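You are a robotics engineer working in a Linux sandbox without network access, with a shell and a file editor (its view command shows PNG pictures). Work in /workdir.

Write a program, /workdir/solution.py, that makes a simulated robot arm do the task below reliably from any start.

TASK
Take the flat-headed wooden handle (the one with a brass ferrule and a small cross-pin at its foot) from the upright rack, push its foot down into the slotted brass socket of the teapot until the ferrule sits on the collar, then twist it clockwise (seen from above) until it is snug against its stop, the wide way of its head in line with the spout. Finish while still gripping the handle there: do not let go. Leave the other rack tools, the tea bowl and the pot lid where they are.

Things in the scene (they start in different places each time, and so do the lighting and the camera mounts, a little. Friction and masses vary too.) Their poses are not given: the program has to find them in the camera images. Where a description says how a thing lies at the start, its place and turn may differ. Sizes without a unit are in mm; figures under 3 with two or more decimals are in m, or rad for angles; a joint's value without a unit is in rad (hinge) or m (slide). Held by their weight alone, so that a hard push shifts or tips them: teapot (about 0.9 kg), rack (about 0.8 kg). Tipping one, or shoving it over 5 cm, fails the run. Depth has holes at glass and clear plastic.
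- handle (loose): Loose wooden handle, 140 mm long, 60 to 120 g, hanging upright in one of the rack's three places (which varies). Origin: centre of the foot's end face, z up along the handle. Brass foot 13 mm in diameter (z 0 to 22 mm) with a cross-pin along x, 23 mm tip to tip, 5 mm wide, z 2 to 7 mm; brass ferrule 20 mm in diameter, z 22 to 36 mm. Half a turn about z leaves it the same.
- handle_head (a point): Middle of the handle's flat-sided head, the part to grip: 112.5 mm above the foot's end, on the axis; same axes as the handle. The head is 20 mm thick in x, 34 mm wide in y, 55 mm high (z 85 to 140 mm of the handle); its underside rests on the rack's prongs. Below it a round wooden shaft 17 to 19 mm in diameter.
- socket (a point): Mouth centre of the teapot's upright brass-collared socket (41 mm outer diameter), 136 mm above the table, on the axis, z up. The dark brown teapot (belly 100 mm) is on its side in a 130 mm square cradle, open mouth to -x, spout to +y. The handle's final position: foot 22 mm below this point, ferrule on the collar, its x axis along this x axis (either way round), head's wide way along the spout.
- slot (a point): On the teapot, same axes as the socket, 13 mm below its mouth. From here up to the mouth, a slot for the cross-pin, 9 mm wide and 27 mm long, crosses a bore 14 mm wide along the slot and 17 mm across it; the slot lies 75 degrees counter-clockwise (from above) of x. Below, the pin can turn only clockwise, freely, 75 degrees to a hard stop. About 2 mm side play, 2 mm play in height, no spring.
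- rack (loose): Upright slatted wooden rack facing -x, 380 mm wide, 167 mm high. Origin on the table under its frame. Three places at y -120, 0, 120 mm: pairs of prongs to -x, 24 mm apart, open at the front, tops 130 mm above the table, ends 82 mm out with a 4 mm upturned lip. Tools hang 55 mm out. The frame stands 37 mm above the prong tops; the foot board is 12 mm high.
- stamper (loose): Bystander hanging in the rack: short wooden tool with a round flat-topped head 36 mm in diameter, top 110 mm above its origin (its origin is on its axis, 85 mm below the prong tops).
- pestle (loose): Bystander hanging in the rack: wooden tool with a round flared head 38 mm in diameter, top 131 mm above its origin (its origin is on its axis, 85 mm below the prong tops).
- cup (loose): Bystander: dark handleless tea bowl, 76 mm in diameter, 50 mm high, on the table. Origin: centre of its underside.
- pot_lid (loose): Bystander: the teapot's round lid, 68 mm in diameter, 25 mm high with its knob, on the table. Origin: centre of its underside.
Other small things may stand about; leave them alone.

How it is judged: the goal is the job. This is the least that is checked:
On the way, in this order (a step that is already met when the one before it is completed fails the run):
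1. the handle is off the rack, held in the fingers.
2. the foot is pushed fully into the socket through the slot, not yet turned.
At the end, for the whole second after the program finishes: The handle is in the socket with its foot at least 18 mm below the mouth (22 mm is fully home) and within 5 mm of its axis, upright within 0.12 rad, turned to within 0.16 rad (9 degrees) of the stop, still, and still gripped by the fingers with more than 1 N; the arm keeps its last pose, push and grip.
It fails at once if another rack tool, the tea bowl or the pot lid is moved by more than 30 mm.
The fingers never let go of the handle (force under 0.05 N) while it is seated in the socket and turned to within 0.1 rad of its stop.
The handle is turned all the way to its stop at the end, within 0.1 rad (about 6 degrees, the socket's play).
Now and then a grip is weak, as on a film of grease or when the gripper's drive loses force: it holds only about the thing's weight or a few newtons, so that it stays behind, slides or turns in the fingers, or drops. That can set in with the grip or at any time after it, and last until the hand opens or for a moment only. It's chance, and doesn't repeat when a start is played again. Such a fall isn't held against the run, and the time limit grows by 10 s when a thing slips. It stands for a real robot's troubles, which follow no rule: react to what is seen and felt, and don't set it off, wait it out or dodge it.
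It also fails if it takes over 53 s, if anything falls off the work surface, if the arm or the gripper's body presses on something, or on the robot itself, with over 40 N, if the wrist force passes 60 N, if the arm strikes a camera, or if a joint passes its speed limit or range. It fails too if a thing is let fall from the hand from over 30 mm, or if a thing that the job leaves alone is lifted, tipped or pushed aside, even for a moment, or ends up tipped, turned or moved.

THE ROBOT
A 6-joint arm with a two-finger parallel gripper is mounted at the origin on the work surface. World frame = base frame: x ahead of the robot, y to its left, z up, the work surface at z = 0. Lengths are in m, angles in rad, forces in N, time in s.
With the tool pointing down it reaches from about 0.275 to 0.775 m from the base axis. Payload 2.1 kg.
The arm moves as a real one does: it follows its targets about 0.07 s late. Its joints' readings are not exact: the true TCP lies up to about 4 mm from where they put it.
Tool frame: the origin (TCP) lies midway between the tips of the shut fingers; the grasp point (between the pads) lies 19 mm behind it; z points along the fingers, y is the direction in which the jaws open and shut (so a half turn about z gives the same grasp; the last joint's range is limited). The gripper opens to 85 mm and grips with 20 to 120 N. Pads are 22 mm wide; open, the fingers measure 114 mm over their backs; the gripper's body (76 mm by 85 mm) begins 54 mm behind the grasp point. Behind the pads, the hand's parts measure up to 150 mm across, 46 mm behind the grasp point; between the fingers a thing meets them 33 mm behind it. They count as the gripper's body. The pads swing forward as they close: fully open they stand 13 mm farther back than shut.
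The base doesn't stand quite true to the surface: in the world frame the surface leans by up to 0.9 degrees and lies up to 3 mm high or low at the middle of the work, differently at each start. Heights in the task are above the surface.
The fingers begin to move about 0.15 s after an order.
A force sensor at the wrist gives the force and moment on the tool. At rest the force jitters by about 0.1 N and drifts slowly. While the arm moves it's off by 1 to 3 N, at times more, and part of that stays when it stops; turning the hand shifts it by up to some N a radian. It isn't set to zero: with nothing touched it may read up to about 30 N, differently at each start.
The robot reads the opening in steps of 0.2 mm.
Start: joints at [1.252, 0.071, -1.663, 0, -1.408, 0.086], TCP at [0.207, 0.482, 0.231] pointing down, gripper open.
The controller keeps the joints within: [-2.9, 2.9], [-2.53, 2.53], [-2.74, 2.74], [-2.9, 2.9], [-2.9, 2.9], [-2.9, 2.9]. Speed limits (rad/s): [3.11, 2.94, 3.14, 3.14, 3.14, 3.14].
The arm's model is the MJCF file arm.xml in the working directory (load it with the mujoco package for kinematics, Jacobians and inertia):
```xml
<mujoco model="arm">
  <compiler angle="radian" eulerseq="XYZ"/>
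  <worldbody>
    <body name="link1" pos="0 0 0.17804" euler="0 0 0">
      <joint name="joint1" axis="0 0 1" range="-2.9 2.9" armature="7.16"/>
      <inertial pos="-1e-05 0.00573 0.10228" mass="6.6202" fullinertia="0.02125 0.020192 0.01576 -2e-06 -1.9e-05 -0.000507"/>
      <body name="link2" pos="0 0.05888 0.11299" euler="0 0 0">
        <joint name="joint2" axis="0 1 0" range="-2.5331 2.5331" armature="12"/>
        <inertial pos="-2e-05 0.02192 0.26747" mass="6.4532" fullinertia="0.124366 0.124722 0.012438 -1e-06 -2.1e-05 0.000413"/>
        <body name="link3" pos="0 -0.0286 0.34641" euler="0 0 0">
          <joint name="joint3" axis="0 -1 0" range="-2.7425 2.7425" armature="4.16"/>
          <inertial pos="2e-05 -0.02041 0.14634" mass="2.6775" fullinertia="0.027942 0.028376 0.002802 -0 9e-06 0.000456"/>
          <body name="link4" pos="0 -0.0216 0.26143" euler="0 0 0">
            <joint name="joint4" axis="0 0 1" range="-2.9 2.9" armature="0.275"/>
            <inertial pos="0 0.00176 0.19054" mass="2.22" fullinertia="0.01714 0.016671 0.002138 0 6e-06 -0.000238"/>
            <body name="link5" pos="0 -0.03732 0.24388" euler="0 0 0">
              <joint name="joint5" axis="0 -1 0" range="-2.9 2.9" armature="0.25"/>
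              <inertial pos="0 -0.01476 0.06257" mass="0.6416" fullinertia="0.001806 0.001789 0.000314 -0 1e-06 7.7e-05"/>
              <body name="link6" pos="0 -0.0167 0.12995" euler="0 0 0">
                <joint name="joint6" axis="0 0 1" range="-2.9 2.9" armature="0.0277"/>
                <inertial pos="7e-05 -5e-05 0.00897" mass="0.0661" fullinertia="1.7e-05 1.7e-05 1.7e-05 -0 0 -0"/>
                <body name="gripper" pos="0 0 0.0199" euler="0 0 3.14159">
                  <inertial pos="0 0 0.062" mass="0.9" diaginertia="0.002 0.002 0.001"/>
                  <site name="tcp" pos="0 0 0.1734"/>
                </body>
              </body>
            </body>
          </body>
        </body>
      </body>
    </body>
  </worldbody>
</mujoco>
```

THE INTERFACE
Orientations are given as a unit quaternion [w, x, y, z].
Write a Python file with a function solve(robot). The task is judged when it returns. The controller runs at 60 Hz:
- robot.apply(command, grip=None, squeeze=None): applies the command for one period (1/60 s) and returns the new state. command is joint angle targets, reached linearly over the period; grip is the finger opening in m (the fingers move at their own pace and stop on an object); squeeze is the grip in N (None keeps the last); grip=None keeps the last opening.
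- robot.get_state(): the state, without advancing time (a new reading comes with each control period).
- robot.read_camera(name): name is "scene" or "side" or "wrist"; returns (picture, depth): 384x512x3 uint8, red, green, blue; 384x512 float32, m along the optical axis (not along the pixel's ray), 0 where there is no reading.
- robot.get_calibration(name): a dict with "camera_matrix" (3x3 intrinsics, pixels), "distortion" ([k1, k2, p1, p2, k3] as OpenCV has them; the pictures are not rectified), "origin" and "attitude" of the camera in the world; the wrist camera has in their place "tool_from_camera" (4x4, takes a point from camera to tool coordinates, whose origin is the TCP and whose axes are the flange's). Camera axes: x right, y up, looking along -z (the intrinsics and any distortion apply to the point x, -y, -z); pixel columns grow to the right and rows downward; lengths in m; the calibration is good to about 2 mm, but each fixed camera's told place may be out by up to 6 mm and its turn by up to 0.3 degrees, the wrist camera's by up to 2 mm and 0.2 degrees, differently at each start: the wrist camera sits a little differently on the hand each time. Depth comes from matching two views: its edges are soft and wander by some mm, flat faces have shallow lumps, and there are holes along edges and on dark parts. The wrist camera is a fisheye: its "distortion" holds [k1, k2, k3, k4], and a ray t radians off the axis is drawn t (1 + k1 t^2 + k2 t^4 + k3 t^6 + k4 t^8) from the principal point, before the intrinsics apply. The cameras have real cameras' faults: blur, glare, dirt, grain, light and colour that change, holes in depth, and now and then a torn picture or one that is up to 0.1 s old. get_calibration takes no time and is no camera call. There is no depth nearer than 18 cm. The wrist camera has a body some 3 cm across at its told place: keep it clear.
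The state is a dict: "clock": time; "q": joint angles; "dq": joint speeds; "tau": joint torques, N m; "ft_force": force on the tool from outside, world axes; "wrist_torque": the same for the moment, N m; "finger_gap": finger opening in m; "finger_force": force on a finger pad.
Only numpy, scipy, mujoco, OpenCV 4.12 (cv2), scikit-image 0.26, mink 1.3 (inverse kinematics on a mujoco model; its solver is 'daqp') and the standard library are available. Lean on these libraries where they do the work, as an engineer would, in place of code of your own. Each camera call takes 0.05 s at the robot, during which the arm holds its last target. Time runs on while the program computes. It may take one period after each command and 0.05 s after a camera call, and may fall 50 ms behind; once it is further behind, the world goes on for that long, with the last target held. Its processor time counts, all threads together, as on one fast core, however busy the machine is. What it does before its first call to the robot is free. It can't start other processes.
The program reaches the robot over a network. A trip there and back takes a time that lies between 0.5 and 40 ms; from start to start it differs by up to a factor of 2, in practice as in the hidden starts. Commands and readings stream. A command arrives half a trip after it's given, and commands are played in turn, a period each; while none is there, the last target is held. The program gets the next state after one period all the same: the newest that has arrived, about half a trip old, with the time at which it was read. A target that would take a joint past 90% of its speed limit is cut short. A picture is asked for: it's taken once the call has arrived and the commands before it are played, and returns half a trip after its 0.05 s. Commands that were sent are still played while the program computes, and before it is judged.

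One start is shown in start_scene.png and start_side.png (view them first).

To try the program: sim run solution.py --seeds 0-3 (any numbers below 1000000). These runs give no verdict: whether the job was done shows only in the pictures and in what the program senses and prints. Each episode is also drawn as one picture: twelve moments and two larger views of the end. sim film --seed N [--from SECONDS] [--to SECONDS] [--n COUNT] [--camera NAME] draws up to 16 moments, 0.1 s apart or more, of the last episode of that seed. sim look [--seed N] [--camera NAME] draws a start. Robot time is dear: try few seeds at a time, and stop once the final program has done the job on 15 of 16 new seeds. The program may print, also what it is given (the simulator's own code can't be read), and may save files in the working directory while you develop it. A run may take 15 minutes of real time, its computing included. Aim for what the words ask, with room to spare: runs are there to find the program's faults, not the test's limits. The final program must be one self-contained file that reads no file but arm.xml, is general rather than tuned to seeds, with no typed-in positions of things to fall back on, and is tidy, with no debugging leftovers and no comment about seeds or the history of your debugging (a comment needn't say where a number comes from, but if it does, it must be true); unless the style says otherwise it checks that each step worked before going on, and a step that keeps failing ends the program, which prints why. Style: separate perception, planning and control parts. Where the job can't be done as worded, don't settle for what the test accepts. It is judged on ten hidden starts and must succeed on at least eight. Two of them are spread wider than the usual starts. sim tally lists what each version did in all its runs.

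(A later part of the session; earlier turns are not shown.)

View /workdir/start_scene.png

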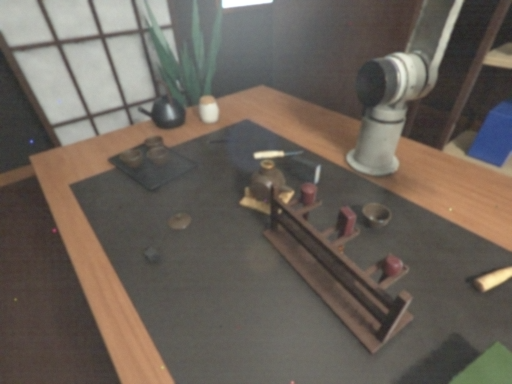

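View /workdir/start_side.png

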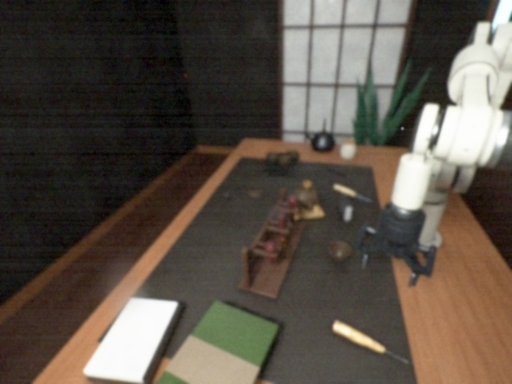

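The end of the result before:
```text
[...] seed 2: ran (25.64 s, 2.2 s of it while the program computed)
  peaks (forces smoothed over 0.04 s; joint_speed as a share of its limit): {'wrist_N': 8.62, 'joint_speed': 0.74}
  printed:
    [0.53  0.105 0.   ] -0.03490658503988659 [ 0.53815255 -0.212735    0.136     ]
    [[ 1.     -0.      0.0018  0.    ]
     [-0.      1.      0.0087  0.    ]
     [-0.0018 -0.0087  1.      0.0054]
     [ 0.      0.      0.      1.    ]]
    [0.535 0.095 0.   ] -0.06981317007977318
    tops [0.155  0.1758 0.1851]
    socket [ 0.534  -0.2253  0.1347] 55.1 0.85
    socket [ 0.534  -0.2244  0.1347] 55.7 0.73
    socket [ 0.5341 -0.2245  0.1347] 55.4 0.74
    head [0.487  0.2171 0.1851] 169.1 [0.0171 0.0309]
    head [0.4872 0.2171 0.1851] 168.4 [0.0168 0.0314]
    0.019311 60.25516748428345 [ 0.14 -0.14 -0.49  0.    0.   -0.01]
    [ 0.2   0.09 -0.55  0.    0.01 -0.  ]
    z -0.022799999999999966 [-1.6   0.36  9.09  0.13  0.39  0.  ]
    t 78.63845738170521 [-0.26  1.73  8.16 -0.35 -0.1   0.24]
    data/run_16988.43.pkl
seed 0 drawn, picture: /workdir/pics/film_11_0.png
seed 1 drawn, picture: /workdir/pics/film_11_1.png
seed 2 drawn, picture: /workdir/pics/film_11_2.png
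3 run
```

```bash
cd /workdir; cat > v4.py <<'E'
import pickle,sys,cv2,numpy as np
rows=[]
for f in sys.argv[1:]:
    L=pickle.load(open(f,'rb')); P=L['pics'][-7:]
    rows.append(np.hstack([cv2.resize(p[1][150:330,200:296,::-1],None,fx=3,fy=3,interpolation=cv2.INTER_CUBIC) for p in P]))
cv2.imwrite('a.png',np.vstack(rows))
E
python v4.py data/run_*; python -c "import matplotlib"; cat > v5.py <<'E'
import pickle,sys,numpy as np
exec(open('p1.py').read()+open('p2.py').read())
k=Kinematics()
L=pickle.load(open(sys.argv[1],'rb')); t0,t1,st=float(sys.argv[2]),float(sys.argv[3]),int(sys.argv[4]); print(L['marks'])
np.set_printoptions(suppress=True,linewidth=200,precision=3)
S=[s for s in L['states'] if t0<=s[0]['clock']<=t1]; z=np.r_[S[0][0]['ft_force'],S[0][0]['wrist_torque']]
for s,c,kw in S[::st]:
    T=k.forward(s['q']);C=k.forward(c);w=np.r_[s['ft_force'],s['wrist_torque']]-z
    print(f"{s['clock']:.2f}",(T[:3,3]*1e3).round(1),((C-T)[:3,3]*1e3).round(2),f"{np.degrees(yaw_of(T)):.1f} {np.degrees(yaw_of(C)):.1f}",w[:3].round(1),w[3:],round(s['finger_gap']*1e3,1),round(s['finger_force'],1))
E
python v5.py data/run_16985.76.pkl 18 26 5
```

View /workdir/a.png

View /workdir/pics/film_11_0.png

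```text
[('close', 10.0083), ('ins', 16.8167), ('twist', 20.3083)]
18.00 [ 527.5 -245.4  224.3] [-0.    0.01 -0.69] -38.0 -38.0 [0. 0. 0.] [0. 0. 0.] 19.3 60.0
18.08 [ 527.5 -245.4  223.3] [ 0.01  0.01 -0.68] -38.0 -38.0 [ 0.2 -0.2 -0.3] [ 0.006 -0.001 -0.002] 19.3 60.0
18.17 [ 527.5 -245.4  222.3] [ 0.01  0.02 -0.68] -38.0 -38.0 [ 0.1 -0.1 -0.4] [0.003 0.004 0.002] 19.3 60.0
18.25 [ 527.5 -245.4  221.3] [-0.    0.03 -0.68] -38.0 -38.0 [-0.4 -0.6 -0.2] [0.009 0.009 0.002] 19.3 60.0
18.33 [ 527.5 -245.4  220.3] [ 0.    0.03 -0.67] -38.0 -38.0 [ 0.2 -0.7 -0.1] [-0.003  0.008  0.006] 19.3 60.0
18.42 [ 527.5 -245.4  219.3] [-0.    0.03 -0.68] -38.0 -38.0 [-0.2 -0.3 -0.2] [-0.004 -0.002 -0.003] 19.3 60.0
18.50 [ 527.5 -245.4  218.3] [ 0.01  0.03 -0.68] -38.0 -38.0 [-0.2 -0.6 -0.1] [ 0.001  0.01  -0.003] 19.3 60.0
18.58 [ 527.5 -245.3  217.3] [-0.01 -0.   -0.67] -38.0 -38.0 [-0.1 -0.3  0. ] [0.006 0.007 0.004] 19.3 60.0
18.67 [ 527.5 -245.3  216.3] [-0.02 -0.02 -0.67] -38.0 -38.0 [-0.3 -0.3 -0.4] [0.002 0.009 0.005] 19.3 60.0
18.75 [ 527.5 -245.3  215.3] [-0.01 -0.01 -0.67] -38.0 -38.0 [-0.1 -0.4 -0.2] [0.002 0.013 0.014] 19.3 60.0
18.83 [ 527.5 -245.3  214.3] [-0.01 -0.01 -0.67] -38.0 -38.0 [-0.2  0.1 -0.1] [0.007 0.008 0.004] 19.3 60.0
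18.92 [ 527.5 -245.3  213.3] [-0.01 -0.01 -0.68] -38.0 -38.0 [ 0.1 -0.2 -0.3] [-0.005  0.011 -0.003] 19.3 60.0
19.00 [ 527.5 -245.3  212.3] [-0.01 -0.01 -0.67] -38.0 -38.0 [-0.2 -0.9 -0.2] [0.003 0.012 0.003] 19.3 60.0
19.08 [ 527.5 -245.3  211.3] [-0.01 -0.   -0.67] -38.0 -38.0 [-0.2 -0.3 -0.3] [ 0.001  0.004 -0.001] 19.3 60.0
19.17 [ 527.5 -245.3  210.3] [-0.01 -0.01 -0.67] -38.0 -38.0 [ 0.2 -0.1 -0.1] [0.005 0.001 0.008] 19.3 60.0
19.25 [ 527.5 -245.3  209.3] [-0.   -0.01 -0.68] -38.0 -38.0 [-0.2 -0.1 -0.1] [0.007 0.009 0.003] 19.3 60.0
19.33 [ 527.5 -245.3  208.3] [-0.01 -0.01 -0.67] -38.0 -38.0 [-0.5 -0.4 -0.7] [0.01  0.013 0.007] 19.3 60.0
19.42 [ 527.6 -245.3  207.6] [-0.1   0.04 -0.77] -38.0 -38.0 [-0.9 -0.2  9.2] [0.097 0.247 0.01 ] 19.3 61.1
19.50 [ 527.6 -245.3  207.5] [-0.14  0.08 -0.76] -38.0 -38.0 [-1.8  0.   9. ] [0.123 0.435 0.006] 19.3 61.3
19.58 [ 527.6 -245.3  207.5] [-0.15  0.06 -0.75] -38.0 -38.0 [-1.6  0.1  8.9] [0.126 0.454 0.008] 19.3 61.3
19.67 [ 527.6 -245.3  207.5] [-0.15  0.07 -0.75] -38.0 -38.0 [-1.9  0.2  8.8] [0.13  0.445 0.004] 19.3 61.3
19.75 [ 527.6 -245.3  207.5] [-0.14  0.08 -0.76] -38.0 -38.0 [-1.7 -0.1  8.8] [0.134 0.446 0.004] 19.3 61.3
19.89 [ 527.6 -245.3  207.5] [-0.15  0.07 -0.68] -38.0 -38.0 [-1.7  0.1  9.1] [0.138 0.448 0.009] 19.3 61.3
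19.98 [ 527.6 -245.3  207.5] [-0.15  0.06  0.17] -38.0 -38.0 [-1.7 -0.1  8.8] [0.131 0.45  0.013] 19.3 61.3
20.06 [ 527.6 -245.3  207.5] [-0.1   0.04  0.25] -38.0 -38.0 [-0.8 -0.2  8.9] [0.103 0.285 0.014] 19.3 61.3
20.14 [ 527.6 -245.3  207.6] [-0.1   0.03  0.23] -38.0 -38.0 [-1.1 -0.2  8.9] [0.111 0.254 0.003] 19.3 61.3
20.23 [ 527.6 -245.3  207.6] [-0.1   0.03  0.23] -38.0 -38.0 [-1.   0.1  8.8] [ 0.109  0.255 -0.002] 19.3 61.3
20.31 [ 527.6 -245.3  207.5] [-0.09  0.03  0.24] -38.0 -38.0 [-1.1  0.3  8.8] [0.11  0.257 0.007] 19.3 61.3
20.39 [ 527.6 -245.3  207.6] [-0.1   0.04  0.23] -39.1 -40.9 [-0.5 -0.3  9.1] [0.034 0.15  0.024] 19.3 61.3
20.48 [ 527.6 -245.3  207.6] [-0.11  0.04  0.22] -41.7 -43.7 [-0.4 -0.7  8.2] [-0.002  0.08   0.028] 19.3 61.2
20.56 [ 527.6 -245.3  207.6] [-0.12  0.05  0.21] -44.6 -46.6 [-0.4 -0.9  8. ] [-0.009  0.079  0.027] 19.3 61.2
20.64 [ 527.6 -245.3  207.6] [-0.11  0.06  0.21] -47.4 -49.5 [-0.3 -1.7  7.9] [-0.015  0.082  0.042] 19.3 61.2
20.73 [ 527.6 -245.3  207.6] [-0.12  0.05  0.23] -50.3 -52.3 [-1.1 -1.2  7.6] [-0.008  0.101  0.04 ] 19.3 61.2
20.81 [ 527.6 -245.3  207.6] [-0.12  0.04  0.23] -53.2 -55.2 [-1.4 -1.8  8.1] [0.001 0.117 0.051] 19.3 61.1
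20.89 [ 527.6 -245.3  207.6] [-0.11  0.04  0.22] -56.0 -58.1 [-0.9 -2.3  7.9] [0.005 0.123 0.054] 19.3 61.1
20.98 [ 527.6 -245.3  207.6] [-0.11  0.05  0.23] -58.9 -60.9 [-0.8 -2.2  7.7] [0.005 0.125 0.052] 19.3 61.1
21.06 [ 527.6 -245.3  207.6] [-0.11  0.04  0.22] -61.8 -63.8 [-1.5 -2.5  8.1] [0.011 0.136 0.058] 19.3 61.1
21.14 [ 527.6 -245.3  207.6] [-0.11  0.05  0.22] -64.6 -66.7 [-1.6 -1.8  8.3] [0.005 0.145 0.059] 19.3 61.1
21.23 [ 527.6 -245.3  207.6] [-0.12  0.05  0.22] -67.5 -69.5 [-0.9 -2.8  8.2] [0.015 0.149 0.074] 19.3 61.1
21.31 [ 527.6 -245.3  207.6] [-0.12  0.04  0.23] -70.4 -72.4 [-2.3 -2.5  7.7] [0.02  0.166 0.074] 19.3 61.1
21.39 [ 527.6 -245.3  207.6] [-0.12  0.04  0.22] -73.2 -75.3 [-2.3 -2.6  8.1] [0.032 0.182 0.073] 19.3 61.1
21.48 [ 527.6 -245.3  207.6] [-0.12  0.04  0.22] -76.1 -78.1 [-2.5 -2.9  8.4] [0.033 0.187 0.084] 19.3 61.1
21.56 [ 527.6 -245.3  207.6] [-0.12  0.05  0.22] -79.0 -81.0 [-2.8 -2.7  7.9] [0.034 0.189 0.091] 19.3 61.1
21.64 [ 527.6 -245.3  207.6] [-0.12  0.05  0.22] -81.8 -83.9 [-2.7 -2.5  8. ] [0.052 0.2   0.087] 19.3 61.1
21.73 [ 527.6 -245.3  207.6] [-0.12  0.05  0.21] -84.7 -86.7 [-2.9 -3.1  8.6] [0.054 0.208 0.082] 19.3 61.2
21.81 [ 527.6 -245.3  207.6] [-0.12  0.04  0.21] -87.5 -89.6 [-3.1 -3.1  8.1] [0.064 0.206 0.091] 19.3 61.2
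21.89 [ 527.6 -245.3  207.6] [-0.11  0.06  0.22] -90.4 -92.5 [-3.5 -3.5  8. ] [0.063 0.212 0.092] 19.3 61.2
21.98 [ 527.6 -245.3  207.6] [-0.11  0.04  0.22] -93.3 -95.3 [-3.9 -3.3  8.7] [0.076 0.233 0.1  ] 19.3 61.2
22.06 [ 527.6 -245.3  207.6] [-0.12  0.04  0.22] -96.1 -98.2 [-3.9 -3.4  8.5] [0.076 0.239 0.095] 19.3 61.2
22.14 [ 527.6 -245.3  207.6] [-0.12  0.06  0.22] -99.0 -101.0 [-3.8 -3.2  8.3] [0.084 0.245 0.099] 19.3 61.2
22.23 [ 527.6 -245.3  207.6] [-0.11  0.05  0.21] -101.4 -102.2 [-4.4 -3.3  8.2] [0.101 0.248 0.106] 19.3 61.2
22.31 [ 527.6 -245.3  207.6] [-0.11  0.05  0.22] -102.3 -102.9 [-4.4 -3.3  8.3] [0.099 0.249 0.102] 19.3 61.2
22.39 [ 527.6 -245.3  207.6] [-0.11  0.05  0.23] -103.1 -103.6 [-4.6 -3.4  8.2] [0.099 0.252 0.094] 19.3 61.2
22.48 [ 527.6 -245.3  207.6] [-0.12  0.06  0.22] -103.8 -104.3 [-4.3 -3.4  8.3] [0.102 0.249 0.098] 19.3 61.2
22.56 [ 527.6 -245.3  207.6] [-0.12  0.05  0.21] -104.5 -105.1 [-4.5 -3.7  8.4] [0.102 0.25  0.101] 19.3 61.2
22.64 [ 527.6 -245.3  207.6] [-0.12  0.06  0.21] -105.2 -105.8 [-5.  -3.6  8.3] [0.096 0.259 0.102] 19.3 61.2
22.73 [ 527.6 -245.3  207.6] [-0.12  0.05  0.21] -106.0 -106.5 [-4.9 -3.7  8.2] [0.101 0.253 0.1  ] 19.3 61.2
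22.81 [ 527.6 -245.3  207.6] [-0.12  0.07  0.21] -106.7 -107.2 [-5.1 -3.4  8.4] [0.109 0.25  0.103] 19.3 61.2
22.89 [ 527.6 -245.3  207.6] [-0.11  0.05  0.21] -107.4 -107.9 [-4.6 -3.   8.6] [0.111 0.252 0.105] 19.3 61.2
22.98 [ 527.6 -245.3  207.6] [-0.12  0.04  0.22] -108.1 -108.6 [-5.  -3.3  8.4] [0.107 0.255 0.098] 19.3 61.2
23.06 [ 527.6 -245.3  207.6] [-0.1   0.07  0.22] -108.8 -109.4 [-5.3 -3.8  8.6] [0.099 0.259 0.098] 19.3 61.2
23.14 [ 527.6 -245.3  207.6] [-0.11  0.05  0.23] -109.5 -110.1 [-5.1 -3.2  8.3] [0.111 0.254 0.107] 19.3 61.2
23.23 [ 527.6 -245.3  207.6] [-0.12  0.06  0.2 ] -110.2 -110.8 [-5.6 -3.   8.5] [0.109 0.264 0.091] 19.3 61.2
23.31 [ 527.6 -245.3  207.6] [-0.11  0.06  0.21] -111.0 -111.5 [-5.3 -3.1  8.4] [0.121 0.263 0.105] 19.3 61.2
23.39 [ 527.6 -245.3  207.6] [-0.12  0.05  0.21] -111.7 -112.2 [-5.5 -3.3  8.3] [0.096 0.292 0.107] 19.3 61.2
23.48 [ 527.6 -245.3  207.6] [-0.1   0.06  0.21] -112.4 -112.9 [-5.7 -4.1  8.5] [-0.015  0.386  0.103] 19.3 61.2
23.56 [ 527.6 -245.3  207.6] [-0.11  0.06  0.22] -113.1 -113.7 [-5.5 -4.2  8.5] [-0.098  0.397  0.181] 19.3 61.2
23.64 [ 527.6 -245.3  207.6] [-0.11  0.06  0.21] -113.8 -114.4 [-6.1 -4.4  8.4] [-0.127  0.414  0.246] 19.3 61.2
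23.73 [ 527.6 -245.3  207.6] [-0.11  0.07  0.22] -114.3 -114.5 [-6.2 -4.5  8.6] [-0.148  0.421  0.294] 19.3 61.2
23.81 [ 527.6 -245.3  207.6] [-0.11  0.07  0.21] -114.4 -114.5 [-6.2 -4.4  8.5] [-0.15   0.414  0.307] 19.3 61.2
23.89 [ 527.6 -245.3  207.6] [-0.11  0.07  0.22] -114.4 -114.5 [-6.  -4.4  8.2] [-0.155  0.419  0.293] 19.3 61.2
23.98 [ 527.6 -245.3  207.6] [-0.11  0.07  0.21] -114.4 -114.5 [-6.2 -4.6  8.4] [-0.147  0.422  0.301] 19.3 61.2
24.06 [ 527.6 -245.3  207.6] [-0.11  0.08  0.21] -114.4 -114.5 [-6.1 -4.5  8.4] [-0.15   0.419  0.301] 19.3 61.2
24.14 [ 527.6 -245.3  207.6] [-0.11  0.07  0.21] -114.4 -114.5 [-6.1 -4.5  8.4] [-0.149  0.432  0.298] 19.3 61.2
Traceback (most recent call last):
  File "<string>", line 1, in <module>
    import matplotlib
ModuleNotFoundError: No module named 'matplotlib'
```

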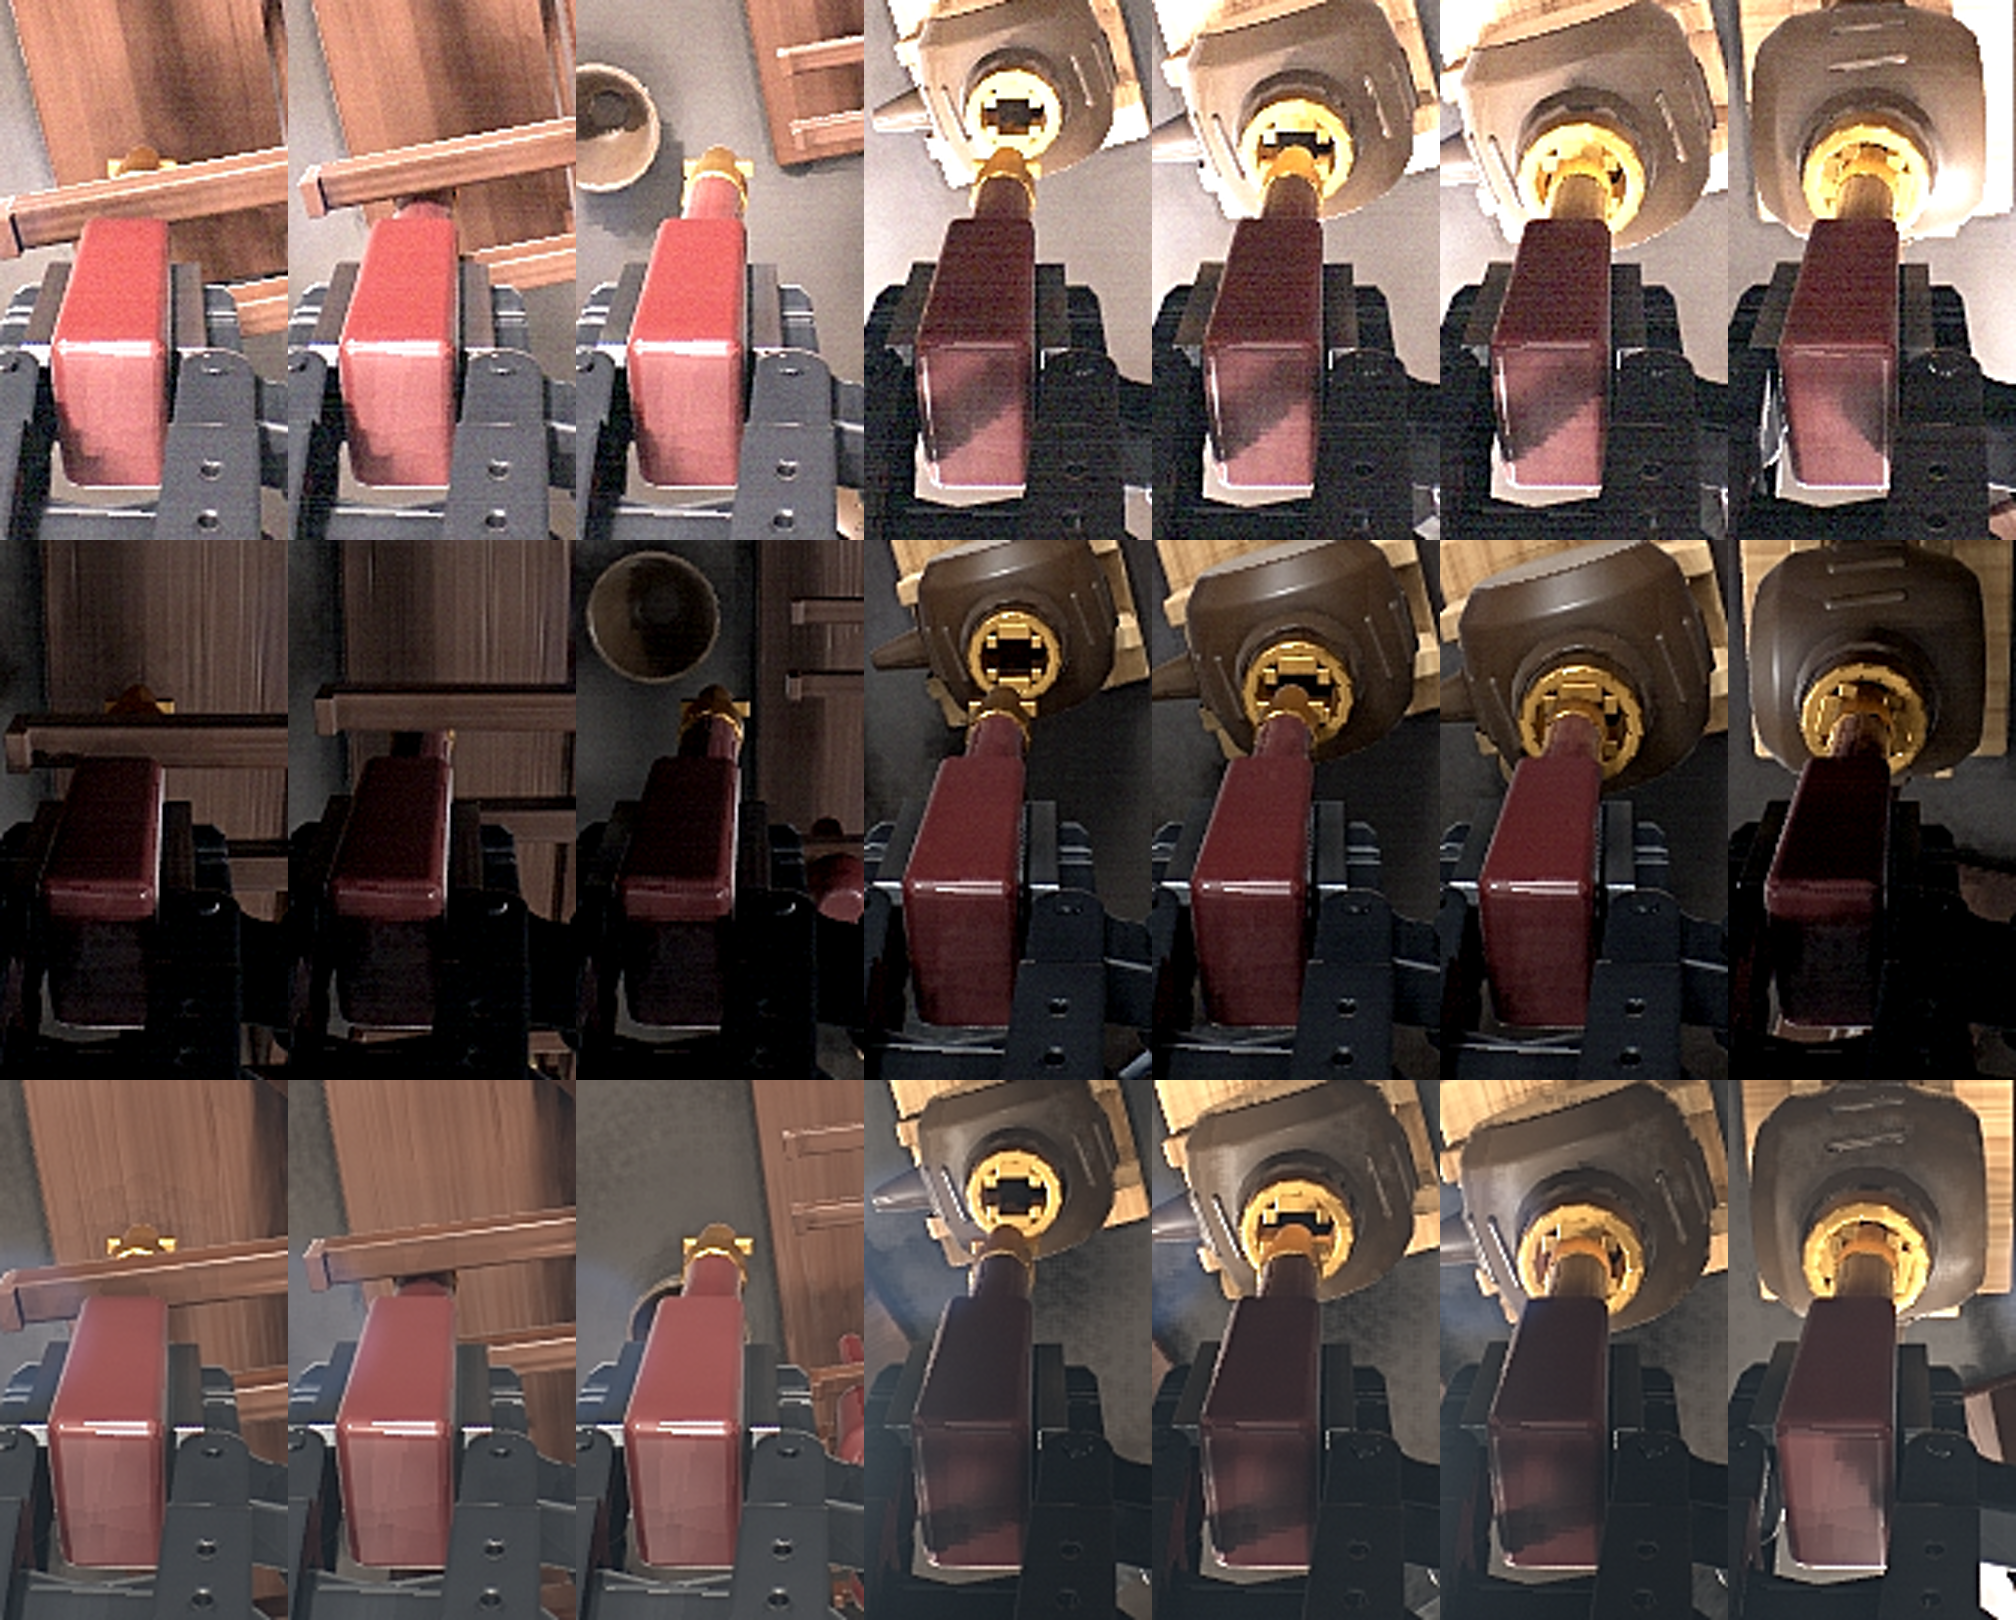

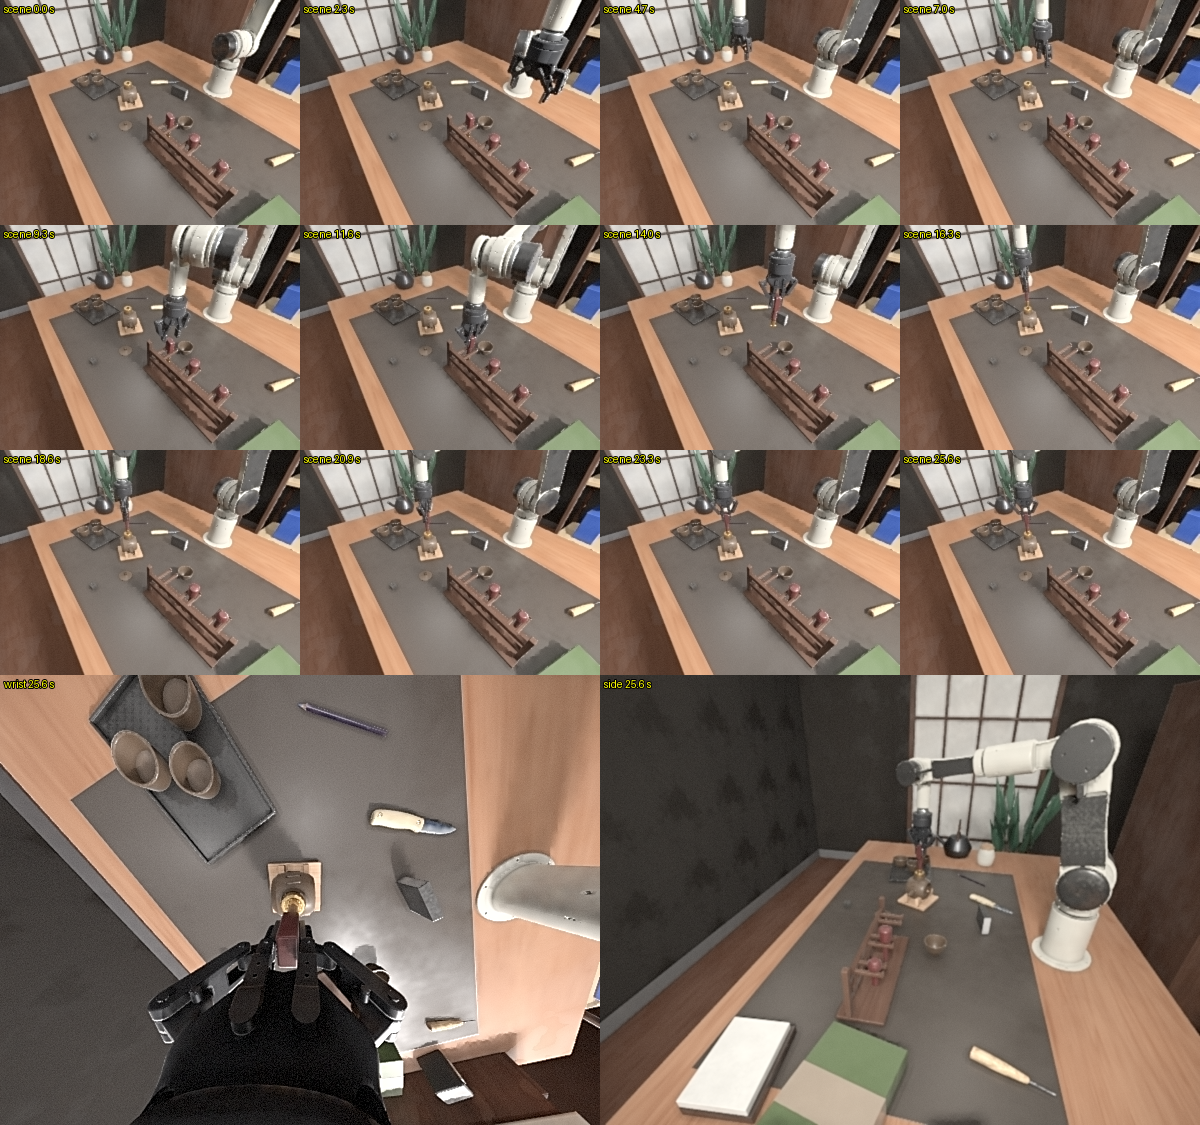

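```bash
cd /workdir; cat > v6.py <<'E'
import pickle,sys,numpy as np
exec(open('p1.py').read()+open('p2.py').read())
rows=[]
for f in sys.argv[1:]:
    L=pickle.load(open(f,'rb')); lens=Lens(L['cal']['wrist']); TC=L['cal']['wrist']['tool_from_camera']
    r=[]
    for p in L['pics'][-7:-1]:
        d=p[2][160:280,215:280]; c=cv2.applyColorMap(np.clip((d-.17)/.17*255,0,255).astype(np.uint8),cv2.COLORMAP_TURBO); c[d==0]=0
        c=cv2.resize(c,None,fx=3,fy=3,interpolation=cv2.INTER_NEAREST)
        P=View(p[1],p[2],lens,TC).points(); P=P[(abs(P[:,1])<.004)&(abs(P[:,0])<.025)&(P[:,2]<.12)]
        g=np.full((360,130,3),255,np.uint8)
        f2=lambda x,z:(int(65+x*2.8e3),int(10+z*2.8e3))
        for rad,a,b in((.009,.0085,.0575),(.01,.0575,.0715),(.0065,.0715,.0935)): cv2.rectangle(g,f2(-rad,a),f2(rad,b),(0,200,0))
        for q in P: cv2.circle(g,f2(q[0],q[2]),1,(0,0,255),-1)
        r.append(np.hstack([c,g]))
    rows.append(np.hstack(r))
cv2.imwrite('a.png',np.vstack(rows))
E
python v6.py data/run_*; python v5.py data/run_16985.76.pkl 9.9 16.5 8
```

View /workdir/a.png

```text
[('close', 10.0083), ('ins', 16.8167), ('twist', 20.3083)]
9.91 [554.5 111.3 141.4] [0.14 0.17 0.21] 80.0 80.0 [0. 0. 0.] [0. 0. 0.] 49.9 0.0
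10.04 [554.5 111.4 141.5] [0.14 0.08 0.13] 80.0 80.0 [-0.1  0.   0.2] [-0.006  0.004 -0.005] 49.9 0.0
10.18 [554.5 111.4 141.5] [0.13 0.05 0.11] 80.0 80.0 [ 0.3 -0.   0. ] [-0.005  0.001  0.005] 48.7 0.0
10.31 [554.6 111.4 141.6] [0.06 0.03 0.04] 80.0 80.0 [ 0.1 -0.2 -0.3] [-0.004  0.001 -0.002] 29.2 0.0
10.44 [554.7 111.5 141.7] [-0.09 -0.03 -0.14] 80.0 80.0 [-0.   0.2 -1.1] [-0.008  0.005 -0.   ] 19.3 60.2
10.57 [554.7 111.5 141.8] [-0.09 -0.04 -0.16] 80.0 80.0 [-0.1  0.1 -1. ] [ 0.     0.003 -0.003] 19.3 60.2
10.71 [554.7 111.5 141.8] [-0.1  -0.03 -0.16] 80.0 80.0 [ 0.   0.1 -1.2] [0.    0.004 0.   ] 19.3 60.2
10.84 [554.7 111.5 141.8] [-0.1  -0.03 -0.16] 80.0 80.0 [ 0.2  0.2 -1. ] [0.004 0.002 0.   ] 19.3 60.2
11.03 [554.7 111.5 141.7] [-0.1  -0.04  0.65] 80.0 80.0 [-0.   0.3 -0.9] [-0.003  0.001 -0.003] 19.3 60.2
11.16 [554.1 111.3 146. ] [0.59 0.04 7.17] 80.0 80.0 [-0.6  0.6 -2.3] [ 0.001  0.011 -0.004] 19.3 60.2
11.29 [555.  111.6 161.4] [-0.32 -0.35  3.74] 80.0 80.0 [-0.3 -0.1 -0.6] [ 0.005  0.011 -0.   ] 19.3 60.2
11.43 [555.6 111.8 168.5] [-0.95 -0.56 -1.93] 80.0 80.0 [ 0.2  0.  -1. ] [-0.005  0.016  0.003] 19.3 60.2
11.56 [555.3 111.7 167.8] [-0.59 -0.47 -1.23] 80.0 80.0 [ 0.   0.1 -1. ] [0.006 0.005 0.001] 19.3 60.2
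11.74 [554.8 111.5 166.9] [-0.15 -0.33 -0.28] 80.0 80.0 [ 0.2  0.1 -1.2] [ 0.006  0.002 -0.001] 19.3 60.2
11.88 [552.2 110.9 165.5] [-5.76  0.28  1.08] 80.0 80.0 [ 0.9 -0.3 -1.1] [ 0.    -0.103 -0.01 ] 19.3 60.2
12.01 [533.4 110.1 163.7] [-11.22   1.08   2.97] 79.9 80.0 [ 0.6 -0.5 -2.1] [-0.001 -0.048  0.002] 19.3 60.2
12.14 [508.3 110.5 166. ] [-5.73  0.73  0.67] 80.0 80.0 [-0.5  0.  -1.5] [-0.001  0.084 -0.002] 19.3 60.2
12.28 [499.2 111.2 168.5] [ 0.46 -0.   -1.72] 80.0 80.0 [-0.7  0.3 -0.8] [ 0.008  0.071 -0.001] 19.3 60.2
12.41 [499.2 111.2 168.4] [ 0.48 -0.07  6.75] 80.0 80.0 [-0.2  0.6 -2.5] [ 0.007 -0.002 -0.004] 19.3 60.2
12.54 [498.5 110.7 185. ] [ 1.28  0.14 17.46] 80.0 80.0 [ 0.1  0.9 -2.1] [ 0.002 -0.01  -0.004] 19.3 60.2
12.68 [499.3 110.7 222. ] [ 0.54 -0.18 19.8 ] 80.0 80.0 [-0.3 -0.1 -1.7] [ 0.    -0.004 -0.01 ] 19.3 60.2
12.81 [500.3 110.7 262.6] [-0.36 -0.45 14.32] 80.0 80.0 [-0.2  0.7 -0.2] [0.003 0.007 0.002] 19.3 60.2
12.94 [500.9 110.6 289.7] [-0.97 -0.5   4.96] 80.0 80.0 [0.2 0.  0.2] [ 0.004 -0.004 -0.002] 19.3 60.2
13.07 [500.5 110.3 296.3] [-0.49 -0.25  0.47] 80.0 80.0 [ 0.2  0.2 -1.5] [-0.     0.024 -0.004] 19.3 60.2
13.21 [500.1 110.2 296. ] [-0.11 -0.14  0.69] 80.0 80.0 [ 0.2  0.2 -1.1] [-0.002 -0.002 -0.001] 19.3 60.2
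13.34 [500.  110.1 296.3] [-0.03 -0.05  0.43] 80.0 80.0 [ 0.   0.4 -1.1] [0.003 0.006 0.   ] 19.3 60.2
13.53 [500.  109.9 296.6] [ 0.03 -0.75  0.08] 79.9 79.7 [ 0.1  0.7 -1.3] [ 0.02   0.007 -0.005] 19.3 60.2
13.67 [500.2 107.2 296.6] [ 0.31 -3.39  0.05] 78.9 77.9 [ 0.4  0.8 -1.1] [ 0.04   0.001 -0.   ] 19.3 60.2
13.80 [500.8  97.9 296.4] [ 0.66 -6.79 -0.05] 75.8 73.7 [-0.1 -0.1 -0.5] [ 0.026  0.005 -0.007] 19.3 60.2
13.93 [502.   80.6 296.1] [  1.07 -10.53  -0.19] 70.1 66.7 [ 0.2  0.5 -0.9] [0.005 0.005 0.003] 19.3 60.1
14.07 [503.8  54.9 295.8] [  1.52 -14.    -0.38] 61.6 57.1 [ 1.8  1.5 -0.2] [-0.037  0.003 -0.007] 19.3 60.0
14.20 [506.2  21.6 295.4] [  1.94 -16.71  -0.71] 50.5 45.1 [ 2.4  0.6 -0.9] [-0.07   0.008  0.006] 19.3 60.0
14.33 [508.8 -17.6 294.7] [  2.52 -18.3   -0.81] 37.6 31.6 [ 3.4 -0.3 -0.2] [-0.14   0.027  0.017] 19.3 60.0
14.47 [512.1 -60.  293.9] [  2.59 -18.71  -0.91] 23.6 17.4 [ 4.7 -1.5 -0.3] [-0.196  0.056  0.039] 19.3 60.0
14.60 [ 515.4 -103.1  293.1] [  2.58 -17.82  -0.84] 9.4 3.4 [ 4.6 -2.1 -0.9] [-0.25   0.103  0.065] 19.3 60.0
14.73 [ 518.7 -143.9  292.1] [  2.2  -15.68  -0.62] -4.0 -9.4 [ 4.8 -4.4 -0.7] [-0.275  0.142  0.09 ] 19.3 60.0
14.87 [ 521.5 -179.8  291.2] [  2.01 -12.63  -0.33] -15.8 -20.3 [ 4.4 -5.6 -2.5] [-0.301  0.196  0.125] 19.3 60.0
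15.00 [ 523.7 -208.7  290.3] [ 1.79 -8.99  0.01] -25.4 -28.6 [ 4.5 -6.4 -1.7] [-0.308  0.23   0.146] 19.3 60.0
15.13 [ 525.3 -229.3  289.7] [ 1.5  -5.2   0.28] -32.2 -34.2 [ 3.8 -6.1 -1.2] [-0.314  0.256  0.164] 19.3 60.0
15.27 [ 526.2 -241.4  289.4] [ 1.21 -1.87  0.42] -36.2 -37.1 [ 4.7 -6.7 -1.3] [-0.3    0.269  0.162] 19.3 60.0
15.40 [ 527.  -245.9  289.6] [ 0.68 -0.02  0.19] -37.8 -38.0 [ 4.6 -6.7 -1.1] [-0.287  0.281  0.171] 19.3 60.0
15.53 [ 527.3 -246.2  289.9] [ 0.35  0.18 -0.11] -38.0 -38.0 [ 4.4 -6.5 -1.3] [-0.262  0.288  0.172] 19.3 60.0
15.67 [ 527.4 -246.1  290. ] [ 0.23  0.08 -0.21] -38.0 -38.0 [ 4.6 -6.5 -1.4] [-0.268  0.285  0.174] 19.3 60.0
15.85 [ 527.6 -246.   290. ] [ 0.08  0.02 -0.35] -38.0 -38.0 [ 4.6 -6.2 -1. ] [-0.265  0.283  0.177] 19.3 60.0
15.98 [ 528.3 -246.3  287.6] [-0.65  0.36 -7.95] -38.0 -38.0 [ 4.8 -6.3  0.3] [-0.256  0.28   0.177] 19.3 60.0
16.12 [ 528.  -246.   267.9] [ -0.44   0.3  -11.84] -38.0 -38.0 [ 5.2 -6.5 -0.5] [-0.264  0.284  0.172] 19.3 60.0
16.25 [ 526.8 -245.4  243.9] [ 0.74 -0.2  -4.42] -38.0 -38.0 [ 4.9 -7.  -2.4] [-0.27   0.292  0.176] 19.3 60.0
16.38 [ 526.9 -245.3  236.6] [ 0.67 -0.2   1.21] -38.0 -38.0 [ 4.4 -6.7 -0.8] [-0.272  0.267  0.169] 19.3 60.0
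```

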